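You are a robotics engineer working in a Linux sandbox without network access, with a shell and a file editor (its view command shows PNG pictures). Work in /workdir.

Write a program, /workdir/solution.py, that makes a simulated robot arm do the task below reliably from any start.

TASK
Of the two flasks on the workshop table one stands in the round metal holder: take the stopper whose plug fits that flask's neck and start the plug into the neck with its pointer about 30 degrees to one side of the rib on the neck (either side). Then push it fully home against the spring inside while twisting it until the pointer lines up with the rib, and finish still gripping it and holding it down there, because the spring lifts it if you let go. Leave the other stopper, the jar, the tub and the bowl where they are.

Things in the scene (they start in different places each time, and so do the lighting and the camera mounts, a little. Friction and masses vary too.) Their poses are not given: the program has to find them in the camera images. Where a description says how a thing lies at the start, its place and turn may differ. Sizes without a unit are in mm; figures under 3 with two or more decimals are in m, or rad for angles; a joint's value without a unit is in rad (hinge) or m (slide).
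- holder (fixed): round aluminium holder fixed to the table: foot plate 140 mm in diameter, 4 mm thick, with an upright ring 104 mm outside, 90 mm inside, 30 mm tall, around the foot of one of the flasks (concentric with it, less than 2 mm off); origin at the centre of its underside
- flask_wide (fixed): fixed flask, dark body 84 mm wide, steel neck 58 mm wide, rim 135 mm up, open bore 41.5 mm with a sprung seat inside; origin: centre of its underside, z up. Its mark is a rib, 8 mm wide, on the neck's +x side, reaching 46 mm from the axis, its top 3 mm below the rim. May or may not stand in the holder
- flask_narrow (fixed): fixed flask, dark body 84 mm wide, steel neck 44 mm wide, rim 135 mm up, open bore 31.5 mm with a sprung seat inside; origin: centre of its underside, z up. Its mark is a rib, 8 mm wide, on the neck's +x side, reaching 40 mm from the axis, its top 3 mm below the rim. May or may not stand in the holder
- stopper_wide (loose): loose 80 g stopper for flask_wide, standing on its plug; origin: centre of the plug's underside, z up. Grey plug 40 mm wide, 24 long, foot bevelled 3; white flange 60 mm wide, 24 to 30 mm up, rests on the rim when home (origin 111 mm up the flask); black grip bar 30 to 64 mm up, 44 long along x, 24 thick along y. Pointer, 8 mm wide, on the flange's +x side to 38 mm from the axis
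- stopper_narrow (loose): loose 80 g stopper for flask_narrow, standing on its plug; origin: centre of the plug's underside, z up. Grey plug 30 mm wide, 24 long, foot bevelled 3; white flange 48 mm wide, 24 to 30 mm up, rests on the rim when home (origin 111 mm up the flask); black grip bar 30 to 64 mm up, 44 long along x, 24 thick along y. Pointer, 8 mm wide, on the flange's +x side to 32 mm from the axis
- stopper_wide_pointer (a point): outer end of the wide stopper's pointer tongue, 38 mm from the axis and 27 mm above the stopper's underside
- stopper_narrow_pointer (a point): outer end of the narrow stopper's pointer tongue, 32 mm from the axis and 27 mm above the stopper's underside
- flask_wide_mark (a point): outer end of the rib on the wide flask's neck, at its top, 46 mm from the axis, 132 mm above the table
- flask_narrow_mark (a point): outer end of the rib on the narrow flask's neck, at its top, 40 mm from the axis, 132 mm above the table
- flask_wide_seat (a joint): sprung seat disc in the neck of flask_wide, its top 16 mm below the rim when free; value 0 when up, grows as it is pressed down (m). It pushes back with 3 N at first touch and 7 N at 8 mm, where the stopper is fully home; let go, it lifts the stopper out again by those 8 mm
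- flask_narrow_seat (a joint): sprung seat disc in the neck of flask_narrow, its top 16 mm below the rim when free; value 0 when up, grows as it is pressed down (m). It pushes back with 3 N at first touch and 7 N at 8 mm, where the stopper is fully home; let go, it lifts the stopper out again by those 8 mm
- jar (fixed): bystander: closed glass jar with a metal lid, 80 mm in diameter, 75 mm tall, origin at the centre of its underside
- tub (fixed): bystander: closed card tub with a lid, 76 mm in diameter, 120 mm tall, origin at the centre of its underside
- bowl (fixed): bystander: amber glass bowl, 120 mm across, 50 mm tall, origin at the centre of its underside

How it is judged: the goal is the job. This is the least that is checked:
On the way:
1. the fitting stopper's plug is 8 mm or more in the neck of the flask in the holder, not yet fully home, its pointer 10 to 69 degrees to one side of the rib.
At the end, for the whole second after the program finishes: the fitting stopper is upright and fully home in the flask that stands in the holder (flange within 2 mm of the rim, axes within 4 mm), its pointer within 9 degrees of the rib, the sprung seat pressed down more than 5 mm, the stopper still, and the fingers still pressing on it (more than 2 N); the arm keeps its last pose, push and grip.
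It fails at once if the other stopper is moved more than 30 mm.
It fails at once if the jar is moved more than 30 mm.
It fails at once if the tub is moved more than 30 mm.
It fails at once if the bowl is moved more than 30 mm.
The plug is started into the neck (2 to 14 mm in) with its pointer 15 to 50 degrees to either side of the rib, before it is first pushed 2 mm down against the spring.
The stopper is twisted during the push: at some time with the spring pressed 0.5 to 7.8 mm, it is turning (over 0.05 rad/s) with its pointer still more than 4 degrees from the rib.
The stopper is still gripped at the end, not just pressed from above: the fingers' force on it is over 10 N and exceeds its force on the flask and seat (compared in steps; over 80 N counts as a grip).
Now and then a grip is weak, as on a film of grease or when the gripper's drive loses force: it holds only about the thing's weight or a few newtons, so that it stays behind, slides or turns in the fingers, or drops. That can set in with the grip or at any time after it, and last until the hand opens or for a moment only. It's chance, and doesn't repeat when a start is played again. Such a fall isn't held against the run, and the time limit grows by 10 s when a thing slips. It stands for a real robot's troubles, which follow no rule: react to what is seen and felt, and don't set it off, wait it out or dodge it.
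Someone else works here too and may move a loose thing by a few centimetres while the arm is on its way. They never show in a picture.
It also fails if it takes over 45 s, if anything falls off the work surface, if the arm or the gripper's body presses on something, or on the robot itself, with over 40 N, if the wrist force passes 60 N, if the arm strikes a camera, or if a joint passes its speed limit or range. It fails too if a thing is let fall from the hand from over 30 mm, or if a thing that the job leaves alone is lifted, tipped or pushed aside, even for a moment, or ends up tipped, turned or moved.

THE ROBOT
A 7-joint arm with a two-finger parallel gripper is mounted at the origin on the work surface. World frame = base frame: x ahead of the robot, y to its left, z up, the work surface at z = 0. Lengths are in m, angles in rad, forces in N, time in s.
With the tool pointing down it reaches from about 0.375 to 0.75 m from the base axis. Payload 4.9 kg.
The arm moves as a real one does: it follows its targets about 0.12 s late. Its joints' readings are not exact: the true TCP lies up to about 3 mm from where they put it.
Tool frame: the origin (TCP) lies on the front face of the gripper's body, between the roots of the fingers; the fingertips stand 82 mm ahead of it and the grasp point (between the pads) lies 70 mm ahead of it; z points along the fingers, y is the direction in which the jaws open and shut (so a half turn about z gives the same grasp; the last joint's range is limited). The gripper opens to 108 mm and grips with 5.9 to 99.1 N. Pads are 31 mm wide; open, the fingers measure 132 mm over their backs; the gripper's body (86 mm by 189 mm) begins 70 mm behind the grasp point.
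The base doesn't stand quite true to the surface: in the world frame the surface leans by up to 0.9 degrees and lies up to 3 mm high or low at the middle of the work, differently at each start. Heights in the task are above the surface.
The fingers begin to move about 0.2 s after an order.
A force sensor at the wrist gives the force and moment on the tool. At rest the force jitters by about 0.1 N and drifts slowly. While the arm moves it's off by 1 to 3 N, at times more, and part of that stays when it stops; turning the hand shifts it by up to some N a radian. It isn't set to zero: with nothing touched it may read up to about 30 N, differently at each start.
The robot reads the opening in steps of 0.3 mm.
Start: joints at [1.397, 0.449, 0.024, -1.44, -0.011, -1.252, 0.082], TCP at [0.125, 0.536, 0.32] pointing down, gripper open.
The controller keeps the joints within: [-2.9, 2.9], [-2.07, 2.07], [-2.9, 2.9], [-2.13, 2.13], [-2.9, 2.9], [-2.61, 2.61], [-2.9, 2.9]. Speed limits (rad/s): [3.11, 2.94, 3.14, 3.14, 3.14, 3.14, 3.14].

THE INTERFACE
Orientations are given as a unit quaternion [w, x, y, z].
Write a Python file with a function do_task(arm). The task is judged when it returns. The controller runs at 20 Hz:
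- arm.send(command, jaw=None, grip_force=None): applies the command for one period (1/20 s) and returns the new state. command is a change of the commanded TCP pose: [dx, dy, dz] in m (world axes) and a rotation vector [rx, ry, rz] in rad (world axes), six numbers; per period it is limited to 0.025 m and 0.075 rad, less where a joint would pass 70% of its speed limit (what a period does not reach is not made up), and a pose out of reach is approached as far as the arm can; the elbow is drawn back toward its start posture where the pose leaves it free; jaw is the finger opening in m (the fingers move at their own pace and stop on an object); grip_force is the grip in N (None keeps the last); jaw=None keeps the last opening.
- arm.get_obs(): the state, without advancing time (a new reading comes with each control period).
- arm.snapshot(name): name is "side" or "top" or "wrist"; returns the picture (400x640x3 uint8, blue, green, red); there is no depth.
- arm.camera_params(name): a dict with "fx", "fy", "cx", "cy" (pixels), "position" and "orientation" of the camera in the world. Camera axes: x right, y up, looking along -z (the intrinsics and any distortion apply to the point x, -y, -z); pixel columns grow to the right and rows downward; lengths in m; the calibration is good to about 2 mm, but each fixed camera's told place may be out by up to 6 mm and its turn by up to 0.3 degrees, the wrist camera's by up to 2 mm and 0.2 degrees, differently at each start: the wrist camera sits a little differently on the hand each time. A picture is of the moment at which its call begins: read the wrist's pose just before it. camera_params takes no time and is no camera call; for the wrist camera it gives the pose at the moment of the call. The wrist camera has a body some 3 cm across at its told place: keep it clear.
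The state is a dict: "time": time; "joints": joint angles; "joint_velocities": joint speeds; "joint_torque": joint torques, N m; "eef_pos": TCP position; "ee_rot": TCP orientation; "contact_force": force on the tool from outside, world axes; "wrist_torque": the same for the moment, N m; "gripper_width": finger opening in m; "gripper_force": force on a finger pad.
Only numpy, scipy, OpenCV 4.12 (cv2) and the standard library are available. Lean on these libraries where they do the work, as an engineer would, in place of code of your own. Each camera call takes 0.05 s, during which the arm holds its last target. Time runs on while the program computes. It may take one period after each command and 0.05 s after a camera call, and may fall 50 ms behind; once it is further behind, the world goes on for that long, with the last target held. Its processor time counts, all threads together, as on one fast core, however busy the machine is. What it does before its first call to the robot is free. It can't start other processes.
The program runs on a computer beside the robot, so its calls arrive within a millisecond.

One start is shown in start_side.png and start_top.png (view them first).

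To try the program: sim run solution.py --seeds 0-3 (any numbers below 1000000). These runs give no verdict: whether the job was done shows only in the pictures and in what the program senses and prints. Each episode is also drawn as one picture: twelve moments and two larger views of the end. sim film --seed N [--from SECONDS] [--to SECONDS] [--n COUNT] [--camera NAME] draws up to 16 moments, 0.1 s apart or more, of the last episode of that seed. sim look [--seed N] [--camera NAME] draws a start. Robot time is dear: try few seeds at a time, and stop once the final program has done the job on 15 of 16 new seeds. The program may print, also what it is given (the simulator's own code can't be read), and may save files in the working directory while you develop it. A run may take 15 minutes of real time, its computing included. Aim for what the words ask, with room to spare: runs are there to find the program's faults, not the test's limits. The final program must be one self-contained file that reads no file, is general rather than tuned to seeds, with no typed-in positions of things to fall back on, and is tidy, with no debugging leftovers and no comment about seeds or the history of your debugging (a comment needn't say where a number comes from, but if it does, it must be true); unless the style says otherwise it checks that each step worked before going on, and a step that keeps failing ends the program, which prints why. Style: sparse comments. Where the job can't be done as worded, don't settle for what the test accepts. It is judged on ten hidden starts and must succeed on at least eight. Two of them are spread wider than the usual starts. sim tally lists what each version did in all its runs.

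View /workdir/start_side.png

View /workdir/start_top.png

```bash
cd /workdir; ls -la; sim --help; sim run --help; sim look --help; sim film --help; nproc; python3 -V
```

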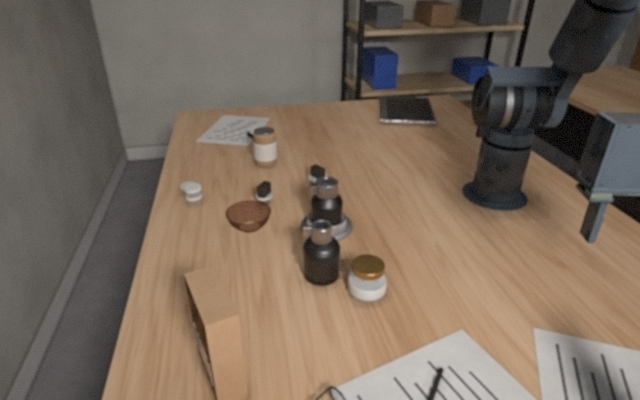

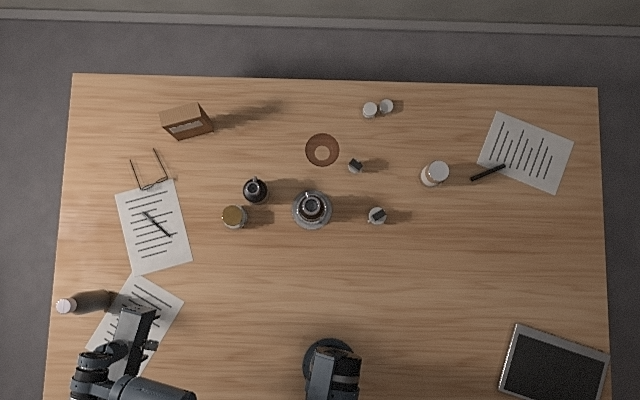

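```text
total 692
drwxr-xr-x  3 agent agent   4096 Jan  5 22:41 .
drwxr-xr-x 23 root  root    4096 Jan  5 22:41 ..
drwxr-xr-x  2 agent agent   4096 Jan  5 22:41 pics
-rw-r--r--  1 agent agent 328937 Jan  1  1970 start_side.png
-rw-r--r--  1 agent agent 361673 Jan  1  1970 start_top.png
usage: sim [-h] {run,look,film,tally} ...

positional arguments:
  {run,look,film,tally}

options:
  -h, --help            show this help message and exit
usage: sim run [-h] [--seeds SEEDS] [--film] program

positional arguments:
  program

options:
  -h, --help     show this help message and exit
  --seeds SEEDS
  --film
usage: sim look [-h] [--seed SEED] [--camera CAMERA]

options:
  -h, --help       show this help message and exit
  --seed SEED
  --camera CAMERA
usage: sim film [-h] [--seed SEED] [--from START] [--to STOP] [--n N]
                [--camera CAMERA]

options:
  -h, --help       show this help message and exit
  --seed SEED
  --from START
  --to STOP
  --n N
  --camera CAMERA
4
Python 3.13.15
```

```bash
cd /workdir; for s in 1 2 3 4 5 6; do sim look --seed $s --camera top; done; sim look --seed 1 --camera wrist; sim look --seed 1; ls pics; sim tally; python3 -c "import cv2,scipy,numpy;print(cv2.__version__,scipy.__version__,numpy.__version__)"; python3 -c "import matplotlib"
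```

```text
picture: /workdir/pics/look_1.png
picture: /workdir/pics/look_2.png
picture: /workdir/pics/look_3.png
picture: /workdir/pics/look_4.png
picture: /workdir/pics/look_5.png
picture: /workdir/pics/look_6.png
picture: /workdir/pics/look_7.png
picture: /workdir/pics/look_8.png
look_1.png
look_2.png
look_3.png
look_4.png
look_5.png
look_6.png
look_7.png
look_8.png
no runs yet
4.12.0 1.16.1 2.3.5
Traceback (most recent call last):
  File "<string>", line 1, in <module>
    import matplotlib
ModuleNotFoundError: No module named 'matplotlib'
```

```bash
cd /workdir; python3 -c "
import cv2,numpy as np
I=[cv2.imread(f'pics/look_{i}.png') for i in range(1,9)]
print([i.shape for i in I])
cv2.imwrite('m.png',np.vstack([np.hstack(I[i:i+2]) for i in (0,2,4,6)]))"
```

View /workdir/m.png

```text
[(400, 640, 3), (400, 640, 3), (400, 640, 3), (400, 640, 3), (400, 640, 3), (400, 640, 3), (400, 640, 3), (400, 640, 3)]
```

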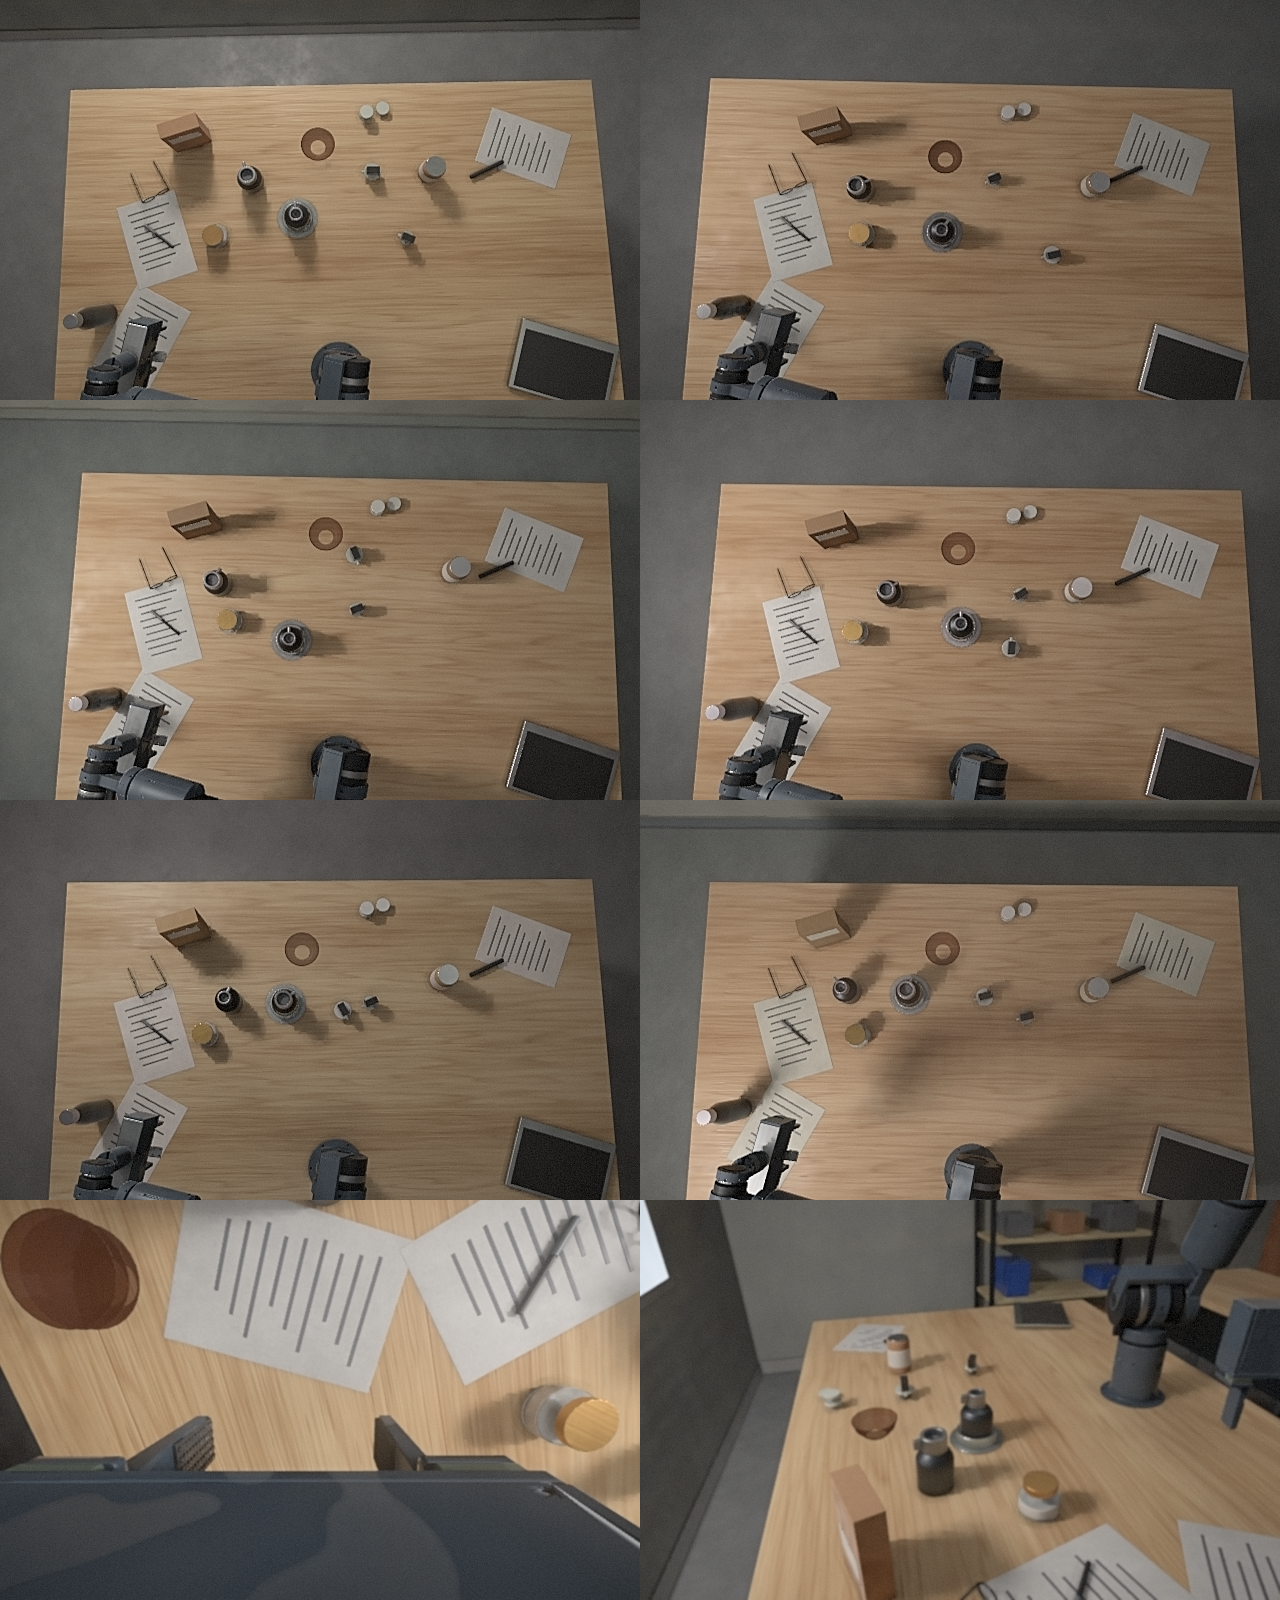

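```bash
cd /workdir; cat > probe.py <<'E'
import numpy as np
from scipy.spatial.transform import Rotation as R
np.set_printoptions(precision=4,suppress=True)
def do_task(arm):
    o=arm.get_obs(); print(o)
    Rt=R.from_quat(o['ee_rot'],scalar_first=True).as_matrix(); print(Rt)
    for n in ('top','side','wrist'):
        c=arm.camera_params(n); print(n,c)
    Rc=R.from_quat(c['orientation'],scalar_first=True).as_matrix()
    print(Rt.T@(np.array(c['position'])-o['eef_pos'])); print(Rt.T@Rc)
E
sim run probe.py --seeds 1
```

```text
seed 1: ran (1.3 s)
  peaks (forces smoothed over 0.04 s; joint_speed as a share of its limit): {'wrist_N': 0.03, 'joint_speed': 0.0}
  printed:
    {'time': 0.0, 'joints': array([ 1.3972,  0.4493,  0.0244, -1.4402, -0.0111, -1.2523,  0.0816]), 'joint_velocities': array([-0.0009, -0.0002,  0.001 ,  0.0011,  0.0007, -0.0001,  0.0003]), 'joint_torque': array([ -0.5442, -43.9042,  -2.2307,  16.5276,  -0.8653,   0.0186,
             0.0215]), 'eef_pos': array([0.1252, 0.5355, 0.3202]), 'ee_rot': array([ 0.    ,  0.7835,  0.6214, -0.0001]), 'contact_force': array([ 0.9757, -6.151 , -2.7991]), 'wrist_torque': array([-0.069 ,  0.0105, -0.0626]), 'gripper_force': 0.0, 'gripper_width': 0.10750799999999999}
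    [[ 0.2278  0.9737 -0.0001]
     [ 0.9737 -0.2278 -0.0002]
     [-0.0002 -0.0001 -1.    ]]
    top {'fx': 493.9811389248355, 'fy': 493.9811389248355, 'cx': 321.32922615371075, 'cy': 198.81328037171193, 'position': array([0.3534, 0.0535, 1.7205]), 'orientation': array([-0.6985, -0.046 ,  0.0442,  0.7128])}
    side {'fx': 444.6656434361932, 'fy': 444.6656434361932, 'cx': 310.97743265338727, 'cy': 191.05918822515446, 'position': array([0.7606, 1.0552, 0.6343]), 'orientation': array([0.0866, 0.048 , 0.5162, 0.8507])}
    wrist {'fx': 295.58634758935284, 'fy': 295.58634758935284, 'cx': 323.66581599428235, 'cy': 198.4333257402488, 'position': array([0.1604, 0.6004, 0.4274]), 'orientation': array([ 0.9866, -0.1159,  0.0129, -0.1139])}
    [ 0.0712  0.0195 -0.1072]
    [[ 0.      0.9728  0.2316]
     [ 1.      0.0002 -0.0009]
     [-0.0009  0.2316 -0.9728]]
1 run
```

```bash
cd /workdir; for s in 7 8 9 10 11 12 13 14 15 16; do sim look --seed $s --camera top >/dev/null; done; python3 -c "
import cv2,numpy as np
I=[cv2.imread(f'pics/look_{i}.png') for i in list(range(1,7))+list(range(9,19))]
C=[cv2.resize(i[125:285,220:450],None,fx=2.2,fy=2.2,interpolation=cv2.INTER_CUBIC) for i in I]
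cv2.imwrite('m.png',np.vstack([np.hstack(C[i:i+4]) for i in (0,4,8,12)]))
def ch(i):
    f=cv2.GaussianBlur(i.astype('f4'),(0,0),1); return np.clip((f[...,2]-f[...,0])/(f.sum(2)+15)*1000+40,0,255).astype('u1')
C=[ch(c) for c in C]
cv2.imwrite('m2.png',np.vstack([np.hstack(C[i:i+4]) for i in (0,4,8,12)]))"
```

View /workdir/m.png

View /workdir/m2.png

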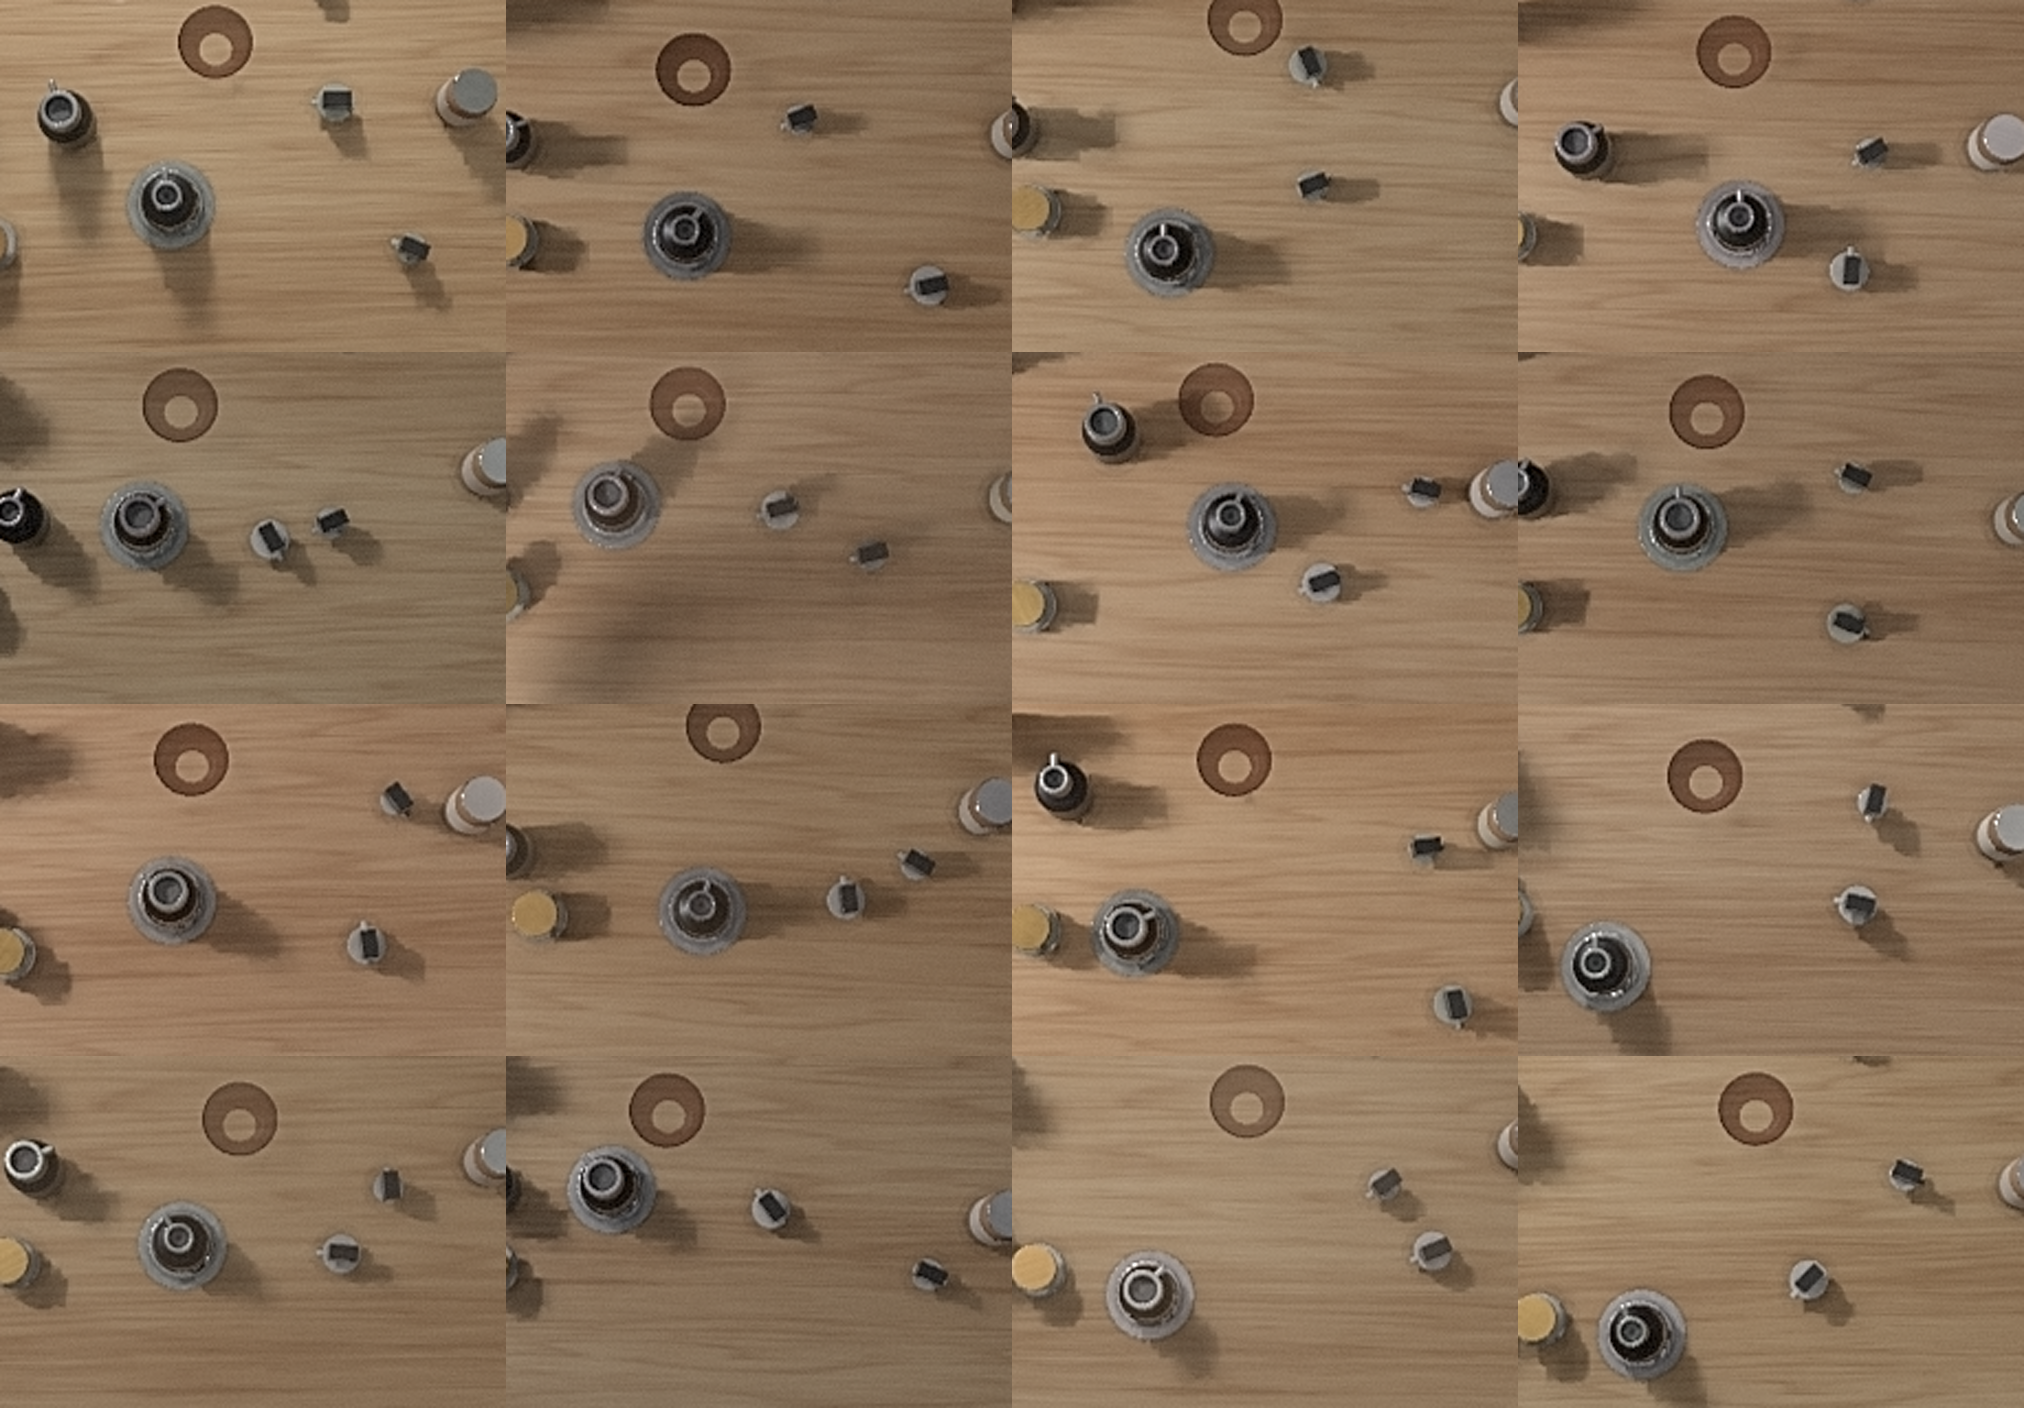

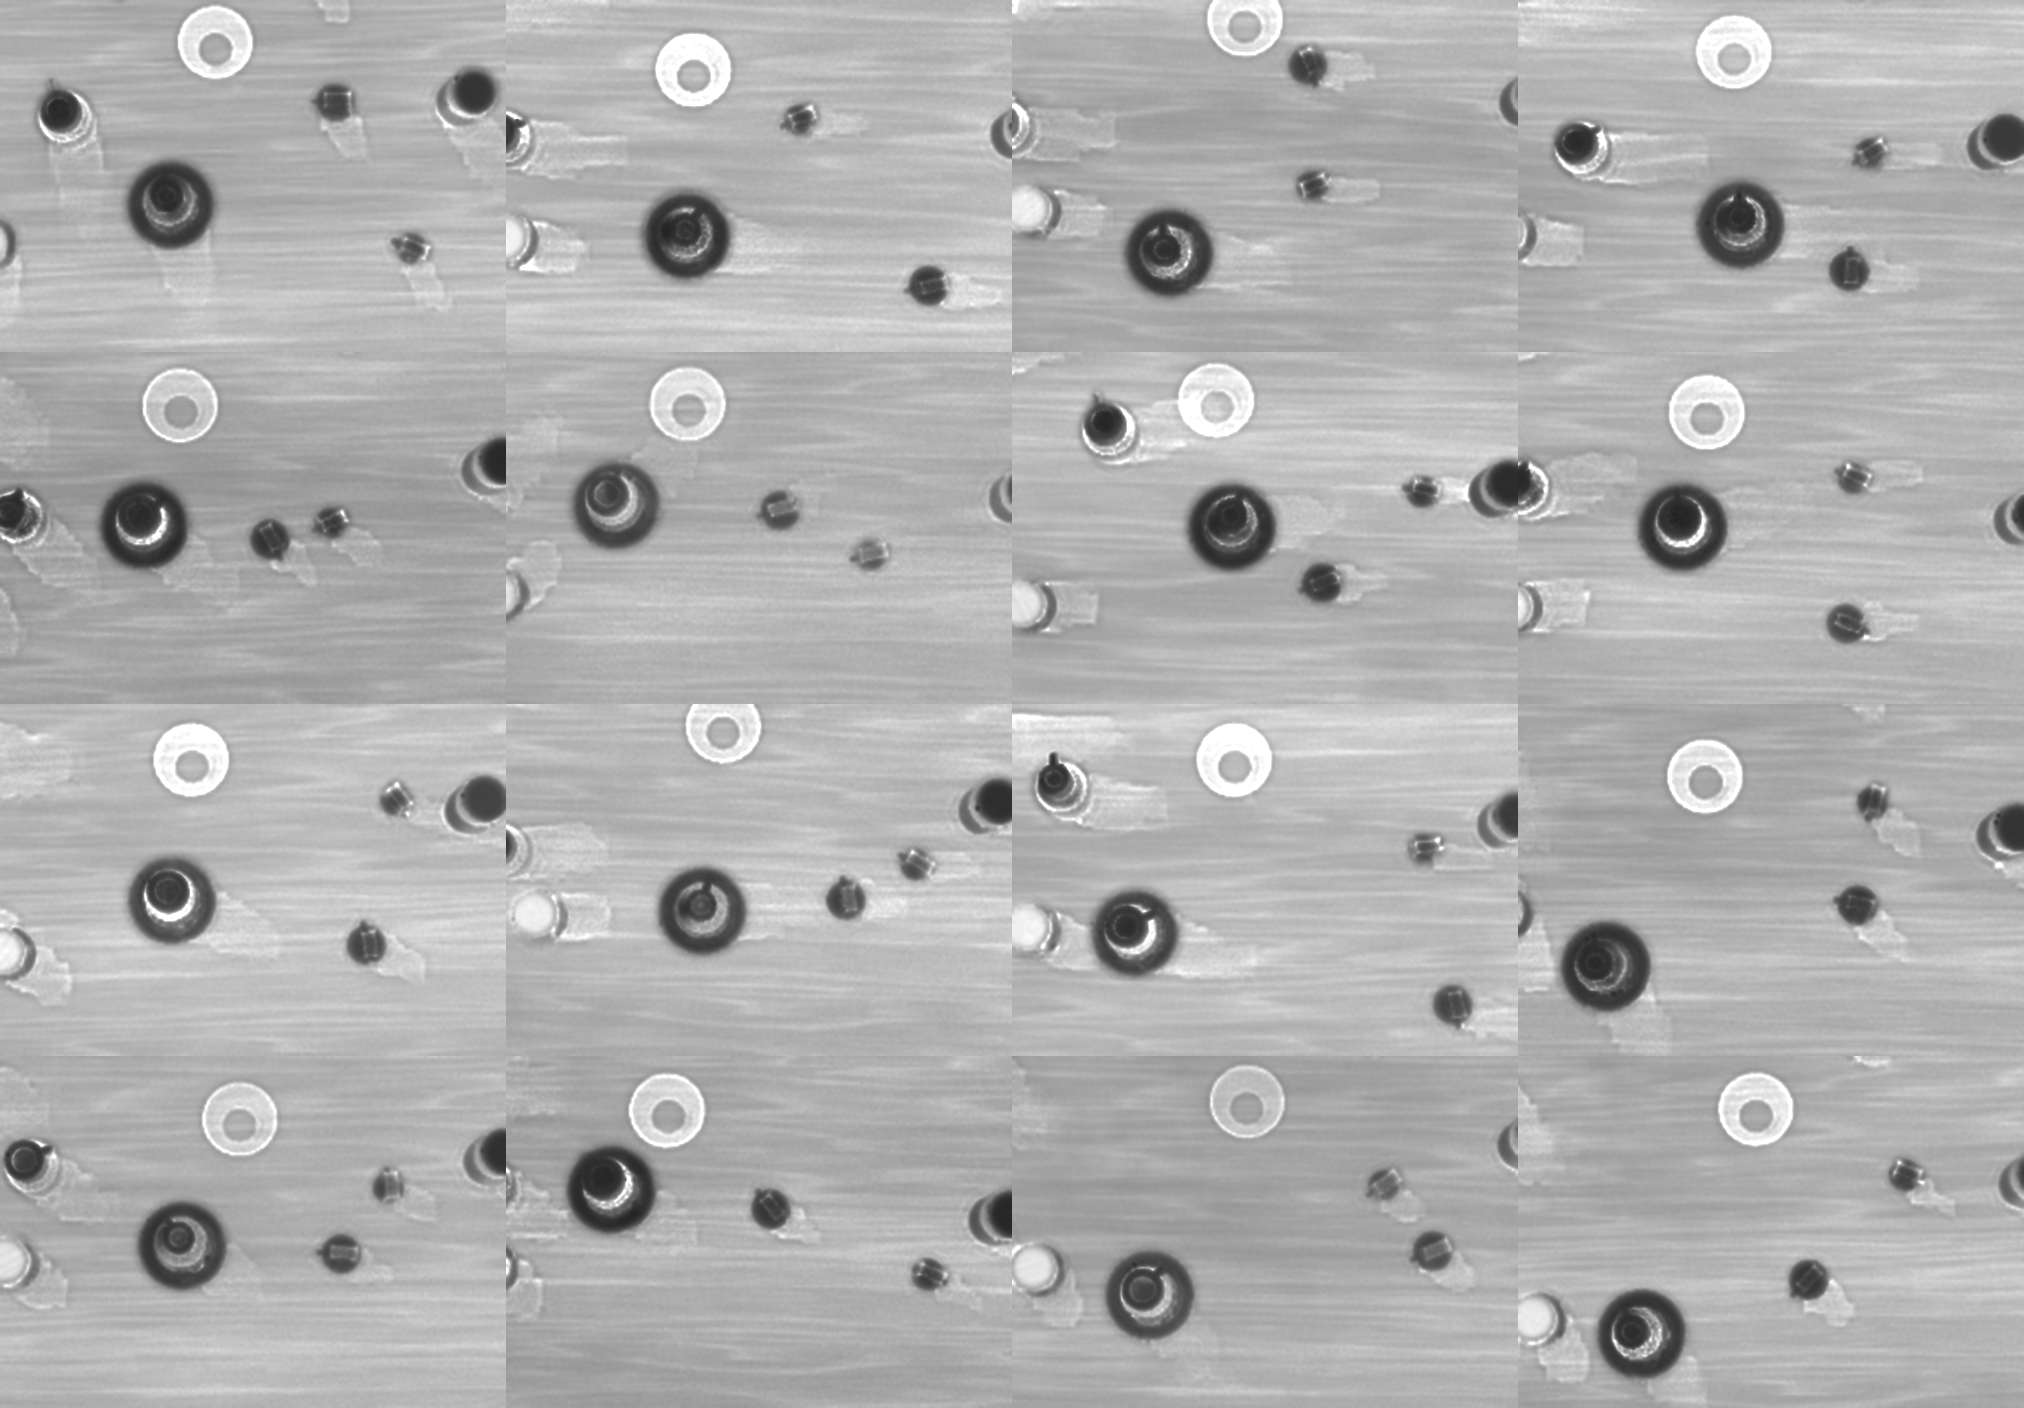

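```bash
cd /workdir; mkdir -p data; cat > base.py <<'E'
import cv2
import numpy as np
from scipy import ndimage
from scipy.optimize import least_squares
from scipy.spatial.transform import Rotation as Rot
cv2.setNumThreads(1)
DT=0.05
def wrap(a): return (a+np.pi)%(2*np.pi)-np.pi
def down(yaw): return Rot.from_euler('xz',[np.pi,yaw])
class View:
    def __init__(s,c,img):
        s.c=c; s.img=img
        s.pos=np.array(c['position'])
        s.R=Rot.from_quat(c['orientation'],scalar_first=True).as_matrix()*[1,-1,-1]
        s.K=np.array([[c['fx'],0,c['cx']],[0,c['fy'],c['cy']],[0,0,1]])
        s.P=s.K@s.R.T
    def project(s,p):
        q=(p-s.pos)@s.P.T
        return q[...,:2]/q[...,2:]
    def plan(s,img,corner,step,size):
        H=s.P@np.column_stack([[step,0,0],[0,step,0],np.array(corner)-s.pos])
        return cv2.warpPerspective(img,H,size,flags=cv2.INTER_LINEAR|cv2.WARP_INVERSE_MAP,borderMode=cv2.BORDER_REPLICATE)
def ring(img,r0,r1,step):
    n=int(r1/step)+1
    r=np.hypot(*np.mgrid[-n:n+1,-n:n+1])*step
    k=((r>=r0)&(r<=r1)).astype('f4')
    return cv2.filter2D(img,-1,k/k.sum())
def survey(v):
    st=.003; c=np.array([.15,-.6,.03])
    f=cv2.GaussianBlur(v.plan(v.img,c,st,(250,400)).astype('f4'),(0,0),.8)
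    ch=(f[...,2]-f[...,0])/(f.sum(2)+30); lum=f.mean(2); lum/=np.median(lum)
    g=np.clip((np.median(ch)-ch-.03)/.06,0,1)
    h=ring(g,.052,.066,st)-ring(g,.076,.09,st)
    i,j=np.unravel_index(h.argmax(),h.shape); H=c[:2]+np.array([j,i])*st
    s=(ring(g,0,.024,st)-ring(g,.036,.046,st)).clip(0)*(1-ring(lum,0,.011,st)/ring(lum,.02,.05,st)).clip(0)
    out=[]
    for _ in range(4):
        i,j=np.unravel_index(s.argmax(),s.shape); out.append((float(s[i,j]),c[:2]+np.array([j,i])*st)); cv2.circle(s,(int(j),int(i)),14,0,-1)
    return H,h.max(),out
E
cat > collect.py <<E
$(cat base.py)
import pickle,time
def do_task(arm):
    o=arm.get_obs(); S={'p':o['eef_pos'].copy(),'r':Rot.from_quat(o['ee_rot'],scalar_first=True)}
    D=[];L=[]
    def snap(n,tag):
        o=arm.get_obs(); c=arm.camera_params(n); v=View(c,arm.snapshot(n)); D.append((tag,c,v.img,o)); return v
    def move(p,r,jaw=None):
        d=np.array(p)-S['p']; w=(r*S['r'].inv()).as_rotvec()
        n=int(max(np.linalg.norm(d)/.35*1.6,np.linalg.norm(w)/1.3*1.6,.5)/DT)+1
        for k in np.diff((1-np.cos(np.linspace(0,np.pi,n+1)))/2): L.append(arm.send(np.r_[d,w]*k,jaw))
        S['p']=np.array(p);S['r']=r
        for k in range(8):
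            o=arm.send(np.zeros(6));L.append(o)
            if k in(1,3,5,7): print(np.round((o['eef_pos']-p)*1e3,1),end=' ')
        print(round(o['time'],2),np.round(o['joints'],2),np.round(o['contact_force'],1))
    H,hs,st=survey(snap('top','top')); snap('side','side'); print(H,hs,st)
    cam=np.array([.0712,.0195,0])
    r=down(0.3)
    move(np.r_[H,.26]-r.apply(cam),r,.06); snap('wrist','flask')
    move(np.r_[H,.26],r); snap('wrist','flask2')
    for _,p in st[:2]:
        move(np.r_[p,.26]-r.apply(cam),r); snap('wrist','hi')
        move(np.r_[p,.18]-r.apply(cam),r); snap('wrist','lo')
        move(np.r_[p,.18],r); snap('wrist','over')
    pickle.dump((D,L,H,st),open('data/c_%d.pkl'%(H[0]*1e3*1000+H[1]*1e3),'wb'))
E
python3 -c "
from base import *
np.set_printoptions(precision=3,suppress=True)
c={'fx': 493.98, 'fy': 493.98, 'cx': 321.3, 'cy': 198.8, 'position': [0.3534, 0.0535, 1.7205], 'orientation': [-0.6985, -0.046 ,  0.0442,  0.7128]}
for i in list(range(1,7))+list(range(9,19)):
    H,h,s=survey(View(c,cv2.imread(f'pics/look_{i}.png'))); print(H,round(h,2),[(round(a,2),b.round(2).tolist()) for a,b in s])
"
```

```text
[0.507 0.141] 0.98 [(0.55, [0.67, -0.12]), (0.47, [0.67, 0.32]), (0.33, [0.44, -0.23]), (0.17, [0.52, 0.18])]
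[0.459 0.126] 0.97 [(0.57, [0.37, -0.25]), (0.47, [0.64, -0.05]), (0.44, [0.63, 0.43]), (0.18, [0.48, 0.09])]
[0.432 0.162] 0.95 [(0.52, [0.72, -0.07]), (0.44, [0.64, 0.44]), (0.39, [0.53, -0.06]), (0.18, [0.46, 0.19])]
[0.474 0.06 ] 0.97 [(0.49, [0.4, -0.11]), (0.44, [0.61, 0.33]), (0.43, [0.58, -0.14]), (0.17, [0.66, -0.59])]
[0.558 0.18 ] 0.98 [(0.56, [0.53, -0.02]), (0.47, [0.56, -0.11]), (0.38, [0.59, 0.4]), (0.26, [0.56, 0.36])]
[0.591 0.234] 0.94 [(0.34, [0.58, -0.02]), (0.31, [0.62, 0.48]), (0.19, [0.62, 0.26]), (0.16, [0.5, -0.16])]
[0.552 0.063] 0.99 [(0.59, [0.46, -0.07]), (0.4, [0.61, -0.24]), (0.37, [0.73, 0.27]), (0.18, [0.59, 0.04])]
[0.552 0.15 ] 0.99 [(0.54, [0.4, -0.1]), (0.36, [0.63, -0.12]), (0.35, [0.63, 0.42]), (0.13, [0.66, -0.56])]
[0.519 0.138] 0.95 [(0.52, [0.44, -0.17]), (0.3, [0.68, -0.22]), (0.25, [0.5, 0.48]), (0.23, [0.53, 0.51])]
[0.501 0.099] 0.96 [(0.41, [0.52, -0.13]), (0.33, [0.62, 0.44]), (0.31, [0.57, -0.23]), (0.12, [0.54, 0.11])]
[0.471 0.216] 0.95 [(0.51, [0.35, -0.28]), (0.44, [0.6, -0.24]), (0.35, [0.72, 0.35]), (0.17, [0.68, -0.6])]
[0.42 0.27] 0.99 [(0.54, [0.51, -0.12]), (0.41, [0.67, -0.16]), (0.34, [0.63, 0.51]), (0.15, [0.46, 0.26])]
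[0.531 0.123] 0.99 [(0.44, [0.52, -0.12]), (0.29, [0.68, 0.38]), (0.24, [0.62, -0.21]), (0.12, [0.57, 0.12])]
[0.621 0.243] 0.99 [(0.53, [0.59, -0.01]), (0.39, [0.48, -0.25]), (0.27, [0.62, 0.43]), (0.25, [0.65, 0.46])]
[0.456 0.192] 0.9 [(0.31, [0.51, -0.25]), (0.22, [0.58, 0.49]), (0.18, [0.62, -0.18]), (0.16, [0.68, -0.6])]
[0.393 0.216] 0.98 [(0.51, [0.47, -0.04]), (0.37, [0.64, -0.2]), (0.21, [0.51, 0.52]), (0.2, [0.68, -0.6])]
```

```bash
cd /workdir; sed -i 's/for _,p in st\[:2\]:/for _,p in [s for s in st if s[1][1]<H[1]-.1][:2]:/' collect.py; sim run collect.py --seeds 5-7; python3 -c "
import pickle,glob,cv2,numpy as np
rows=[]
for f in sorted(glob.glob('data/c_*')):
    D=pickle.load(open(f,'rb'))[0]
    rows.append(np.vstack([D[i][2][:290] for i in (2,3,5,6,8,9)]))
cv2.imwrite('m.png',np.hstack(rows))"
```

View /workdir/m.png

```text
seed 5: ran (11.85 s)
  peaks (forces smoothed over 0.04 s; joint_speed as a share of its limit): {'wrist_N': 1.92, 'joint_speed': 0.19}
  printed:
    [0.549 0.165] 0.9759503 [(0.5592707991600037, array([ 0.525, -0.033])), (0.4567835330963135, array([ 0.549, -0.123])), (0.3764359652996063, array([0.579, 0.378])), (0.24782301485538483, array([0.552, 0.345]))]
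    [-0.6  0.1  0.4] [-0.   0.5  0.2] [-0.1  0.7  0.3] [-0.2  0.5  0.4] 2.9 [ 0.57  0.47 -0.24 -1.62  0.12 -1.06  0.  ] [ 3.5 -8.1 -1.5]
    [-0.9 -0.7 -1. ] [-0.4 -0.5 -0.5] [-0.   0.3  0.6] [-0.   0.5  1. ] 3.9 [ 0.44  0.58 -0.13 -1.42  0.08 -1.15  0.  ] [ 3.4 -8.1 -1.7]
    [0.3 0.2 1. ] [0.1 0.2 0.5] [0.2 0.9 0.1] [0.2 0.8 0.1] 5.4 [ 0.15  0.36 -0.18 -1.78  0.08 -1.   -0.36] [ 3.6 -8.1 -1.9]
    [-0.8 -0.2  1.1] [-0.  -0.2  0.4] [0.3 0.  0.7] [0.2 0.2 0.8] 6.4 [ 0.12  0.47 -0.15 -1.89  0.09 -0.79 -0.38] [ 3.6 -8.  -1.6]
    [-1.1 -0.  -0.6] [-0.7 -0.2 -0.3] [-0.5 -0.1  0.2] [-0.1  0.1  0.5] 7.4 [ 0.07  0.57 -0.09 -1.68  0.06 -0.89 -0.34] [ 3.6 -8.4 -1.3]
    [ 0.4 -0.2  0.7] [-0.1 -0.4  0.7] [0.3 0.6 0.3] [0.5 0.7 0.2] 8.5 [-0.1   0.42 -0.1  -1.69  0.05 -1.04 -0.52] [ 3.7 -8.  -1.5]
    [-1.   0.1  0.6] [-0.2 -0.1  0.1] [ 0.2 -0.   0.6] [0.2 0.2 0.7] 9.5 [-0.12  0.52 -0.08 -1.79  0.06 -0.84 -0.53] [ 3.5 -8.4 -1.5]
    [-1.   0.4 -0.7] [-0.6  0.  -0.3] [-0.5 -0.1  0.1] [-0.2 -0.1  0.5] 10.5 [-0.13  0.62 -0.03 -1.58  0.02 -0.94 -0.47] [ 3.6 -7.7 -1.4]
seed 6: ran (12.4 s)
  peaks (forces smoothed over 0.04 s; joint_speed as a share of its limit): {'wrist_N': 1.53, 'joint_speed': 0.2}
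  printed:
    [0.591 0.213] 0.93069583 [(0.3406020700931549, array([ 0.588, -0.039])), (0.3109050989151001, array([0.612, 0.456])), (0.1912657916545868, array([0.615, 0.237])), (0.1524193435907364, array([ 0.519, -0.183]))]
    [-0.5 -0.   0. ] [-0.1  0.5 -0.2] [-0.2  0.8 -0. ] [-0.3  0.5  0.1] 2.85 [ 0.57  0.57 -0.18 -1.46  0.11 -1.13  0.07] [-1.7  6.3  1. ]
    [-0.9 -0.7 -1.4] [-0.3 -0.6 -1. ] [-0.1  0.3  0.2] [-0.   0.6  0.8] 3.85 [ 0.45  0.68 -0.07 -1.23  0.04 -1.23  0.08] [-1.7  6.3  0.8]
    [ 0.1 -0.1  0.5] [0.1 0.4 0.1] [ 0.2  1.  -0.2] [ 0.1  0.9 -0.1] 5.55 [ 0.07  0.46 -0.11 -1.61  0.06 -1.07 -0.35] [-1.6  6.3  1.4]
    [-0.8 -0.1  0.7] [-0.  0. -0.] [0.2 0.2 0.3] [0.2 0.1 0.4] 6.55 [ 0.05  0.56 -0.08 -1.71  0.06 -0.87 -0.35] [-1.8  6.   1.1]
    [-1.1  0.1 -1.1] [-0.6 -0.1 -0.7] [-0.5 -0.1 -0.2] [-0.2  0.1  0.2] 7.55 [ 0.01  0.67 -0.02 -1.49  0.02 -0.98 -0.31] [-1.6  6.   0.9]
    [ 0.6 -0.3  0.7] [ 0.1 -0.3  0.5] [0.4 0.5 0.2] [0.4 0.8 0. ] 9.05 [-0.25  0.39 -0.09 -1.72  0.04 -1.03 -0.65] [-1.4  6.3  1.2]
    [-1.1  0.3  0.1] [-0.2 -0.  -0.3] [ 0.2 -0.1  0.2] [ 0.2 -0.   0.4] 10.05 [-0.26  0.5  -0.08 -1.82  0.05 -0.83 -0.66] [-1.5  6.3  1.1]
    [-1.1  0.1 -1. ] [-0.7  0.  -0.6] [-0.5  0.2 -0.2] [-0.1  0.3  0.1] 11.05 [-0.25  0.6  -0.03 -1.62  0.02 -0.92 -0.58] [-1.9  6.2  1.2]
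seed 7: ran (12.35 s)
  peaks (forces smoothed over 0.04 s; joint_speed as a share of its limit): {'wrist_N': 1.58, 'joint_speed': 0.25}
  printed:
    [0.552 0.069] 0.9877015 [(0.591537594795227, array([ 0.468, -0.069])), (0.39253517985343933, array([ 0.621, -0.225])), (0.3806585967540741, array([0.717, 0.285])), (0.18170592188835144, array([0.588, 0.042]))]
    [-0.6  0.2  0.1] [ 0.   0.4 -0.1] [-0.   0.7  0. ] [-0.1  0.5  0.1] 3.2 [ 0.41  0.44 -0.27 -1.67  0.13 -1.04 -0.2 ] [ 1.7 -7.8  0.6]
    [-1.1 -0.4 -1.3] [-0.5 -0.4 -0.9] [0.  0.1 0.3] [0.  0.4 0.6] 4.2 [ 0.29  0.55 -0.15 -1.47  0.09 -1.12 -0.18] [ 1.7 -8.1  0.9]
    [1.  0.7 0.7] [0.5 0.1 0.3] [0.4 0.4 0. ] [ 0.3  0.4 -0.3] 5.65 [ 0.12  0.28 -0.24 -1.91  0.08 -0.96 -0.46] [ 1.6 -7.9  0.7]
    [-0.9 -0.1  0.7] [-0.1 -0.2  0. ] [ 0.3 -0.1  0.4] [ 0.3 -0.1  0.5] 6.65 [ 0.09  0.4  -0.21 -2.02  0.12 -0.74 -0.5 ] [ 2.  -7.8  1. ]
    [-1.1  0.4 -0.9] [-0.7  0.1 -0.6] [-0.3  0.  -0.1] [0.1 0.1 0.3] 7.65 [ 0.05  0.5  -0.15 -1.82  0.1  -0.82 -0.45] [ 1.9 -7.7  0.4]
    [-1.  -0.8 -0.6] [-0.6 -0.4 -0.4] [ 0.1  0.6 -0.3] [0.5 0.7 0.1] 9.0 [-0.3   0.6  -0.05 -1.37  0.03 -1.17 -0.65] [ 1.9 -7.6  0.6]
    [-0.7  0.4  0.6] [-0.1  0.1  0. ] [ 0.2 -0.   0.3] [ 0.2 -0.   0.4] 10.0 [-0.31  0.68 -0.03 -1.47  0.02 -0.99 -0.64] [ 1.6 -7.8  0.7]
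    [-1.1 -0.  -1.3] [-0.5  0.2 -0.8] [-0.4  0.1 -0.2] [-0.1  0.1  0.3] 11.0 [-0.31  0.79  0.04 -1.23 -0.03 -1.11 -0.57] [ 2.  -7.5  0.5]
seed 5 drawn, picture: /workdir/pics/film_4_5.png
seed 6 drawn, picture: /workdir/pics/film_4_6.png
seed 7 drawn, picture: /workdir/pics/film_4_7.png
3 run
```

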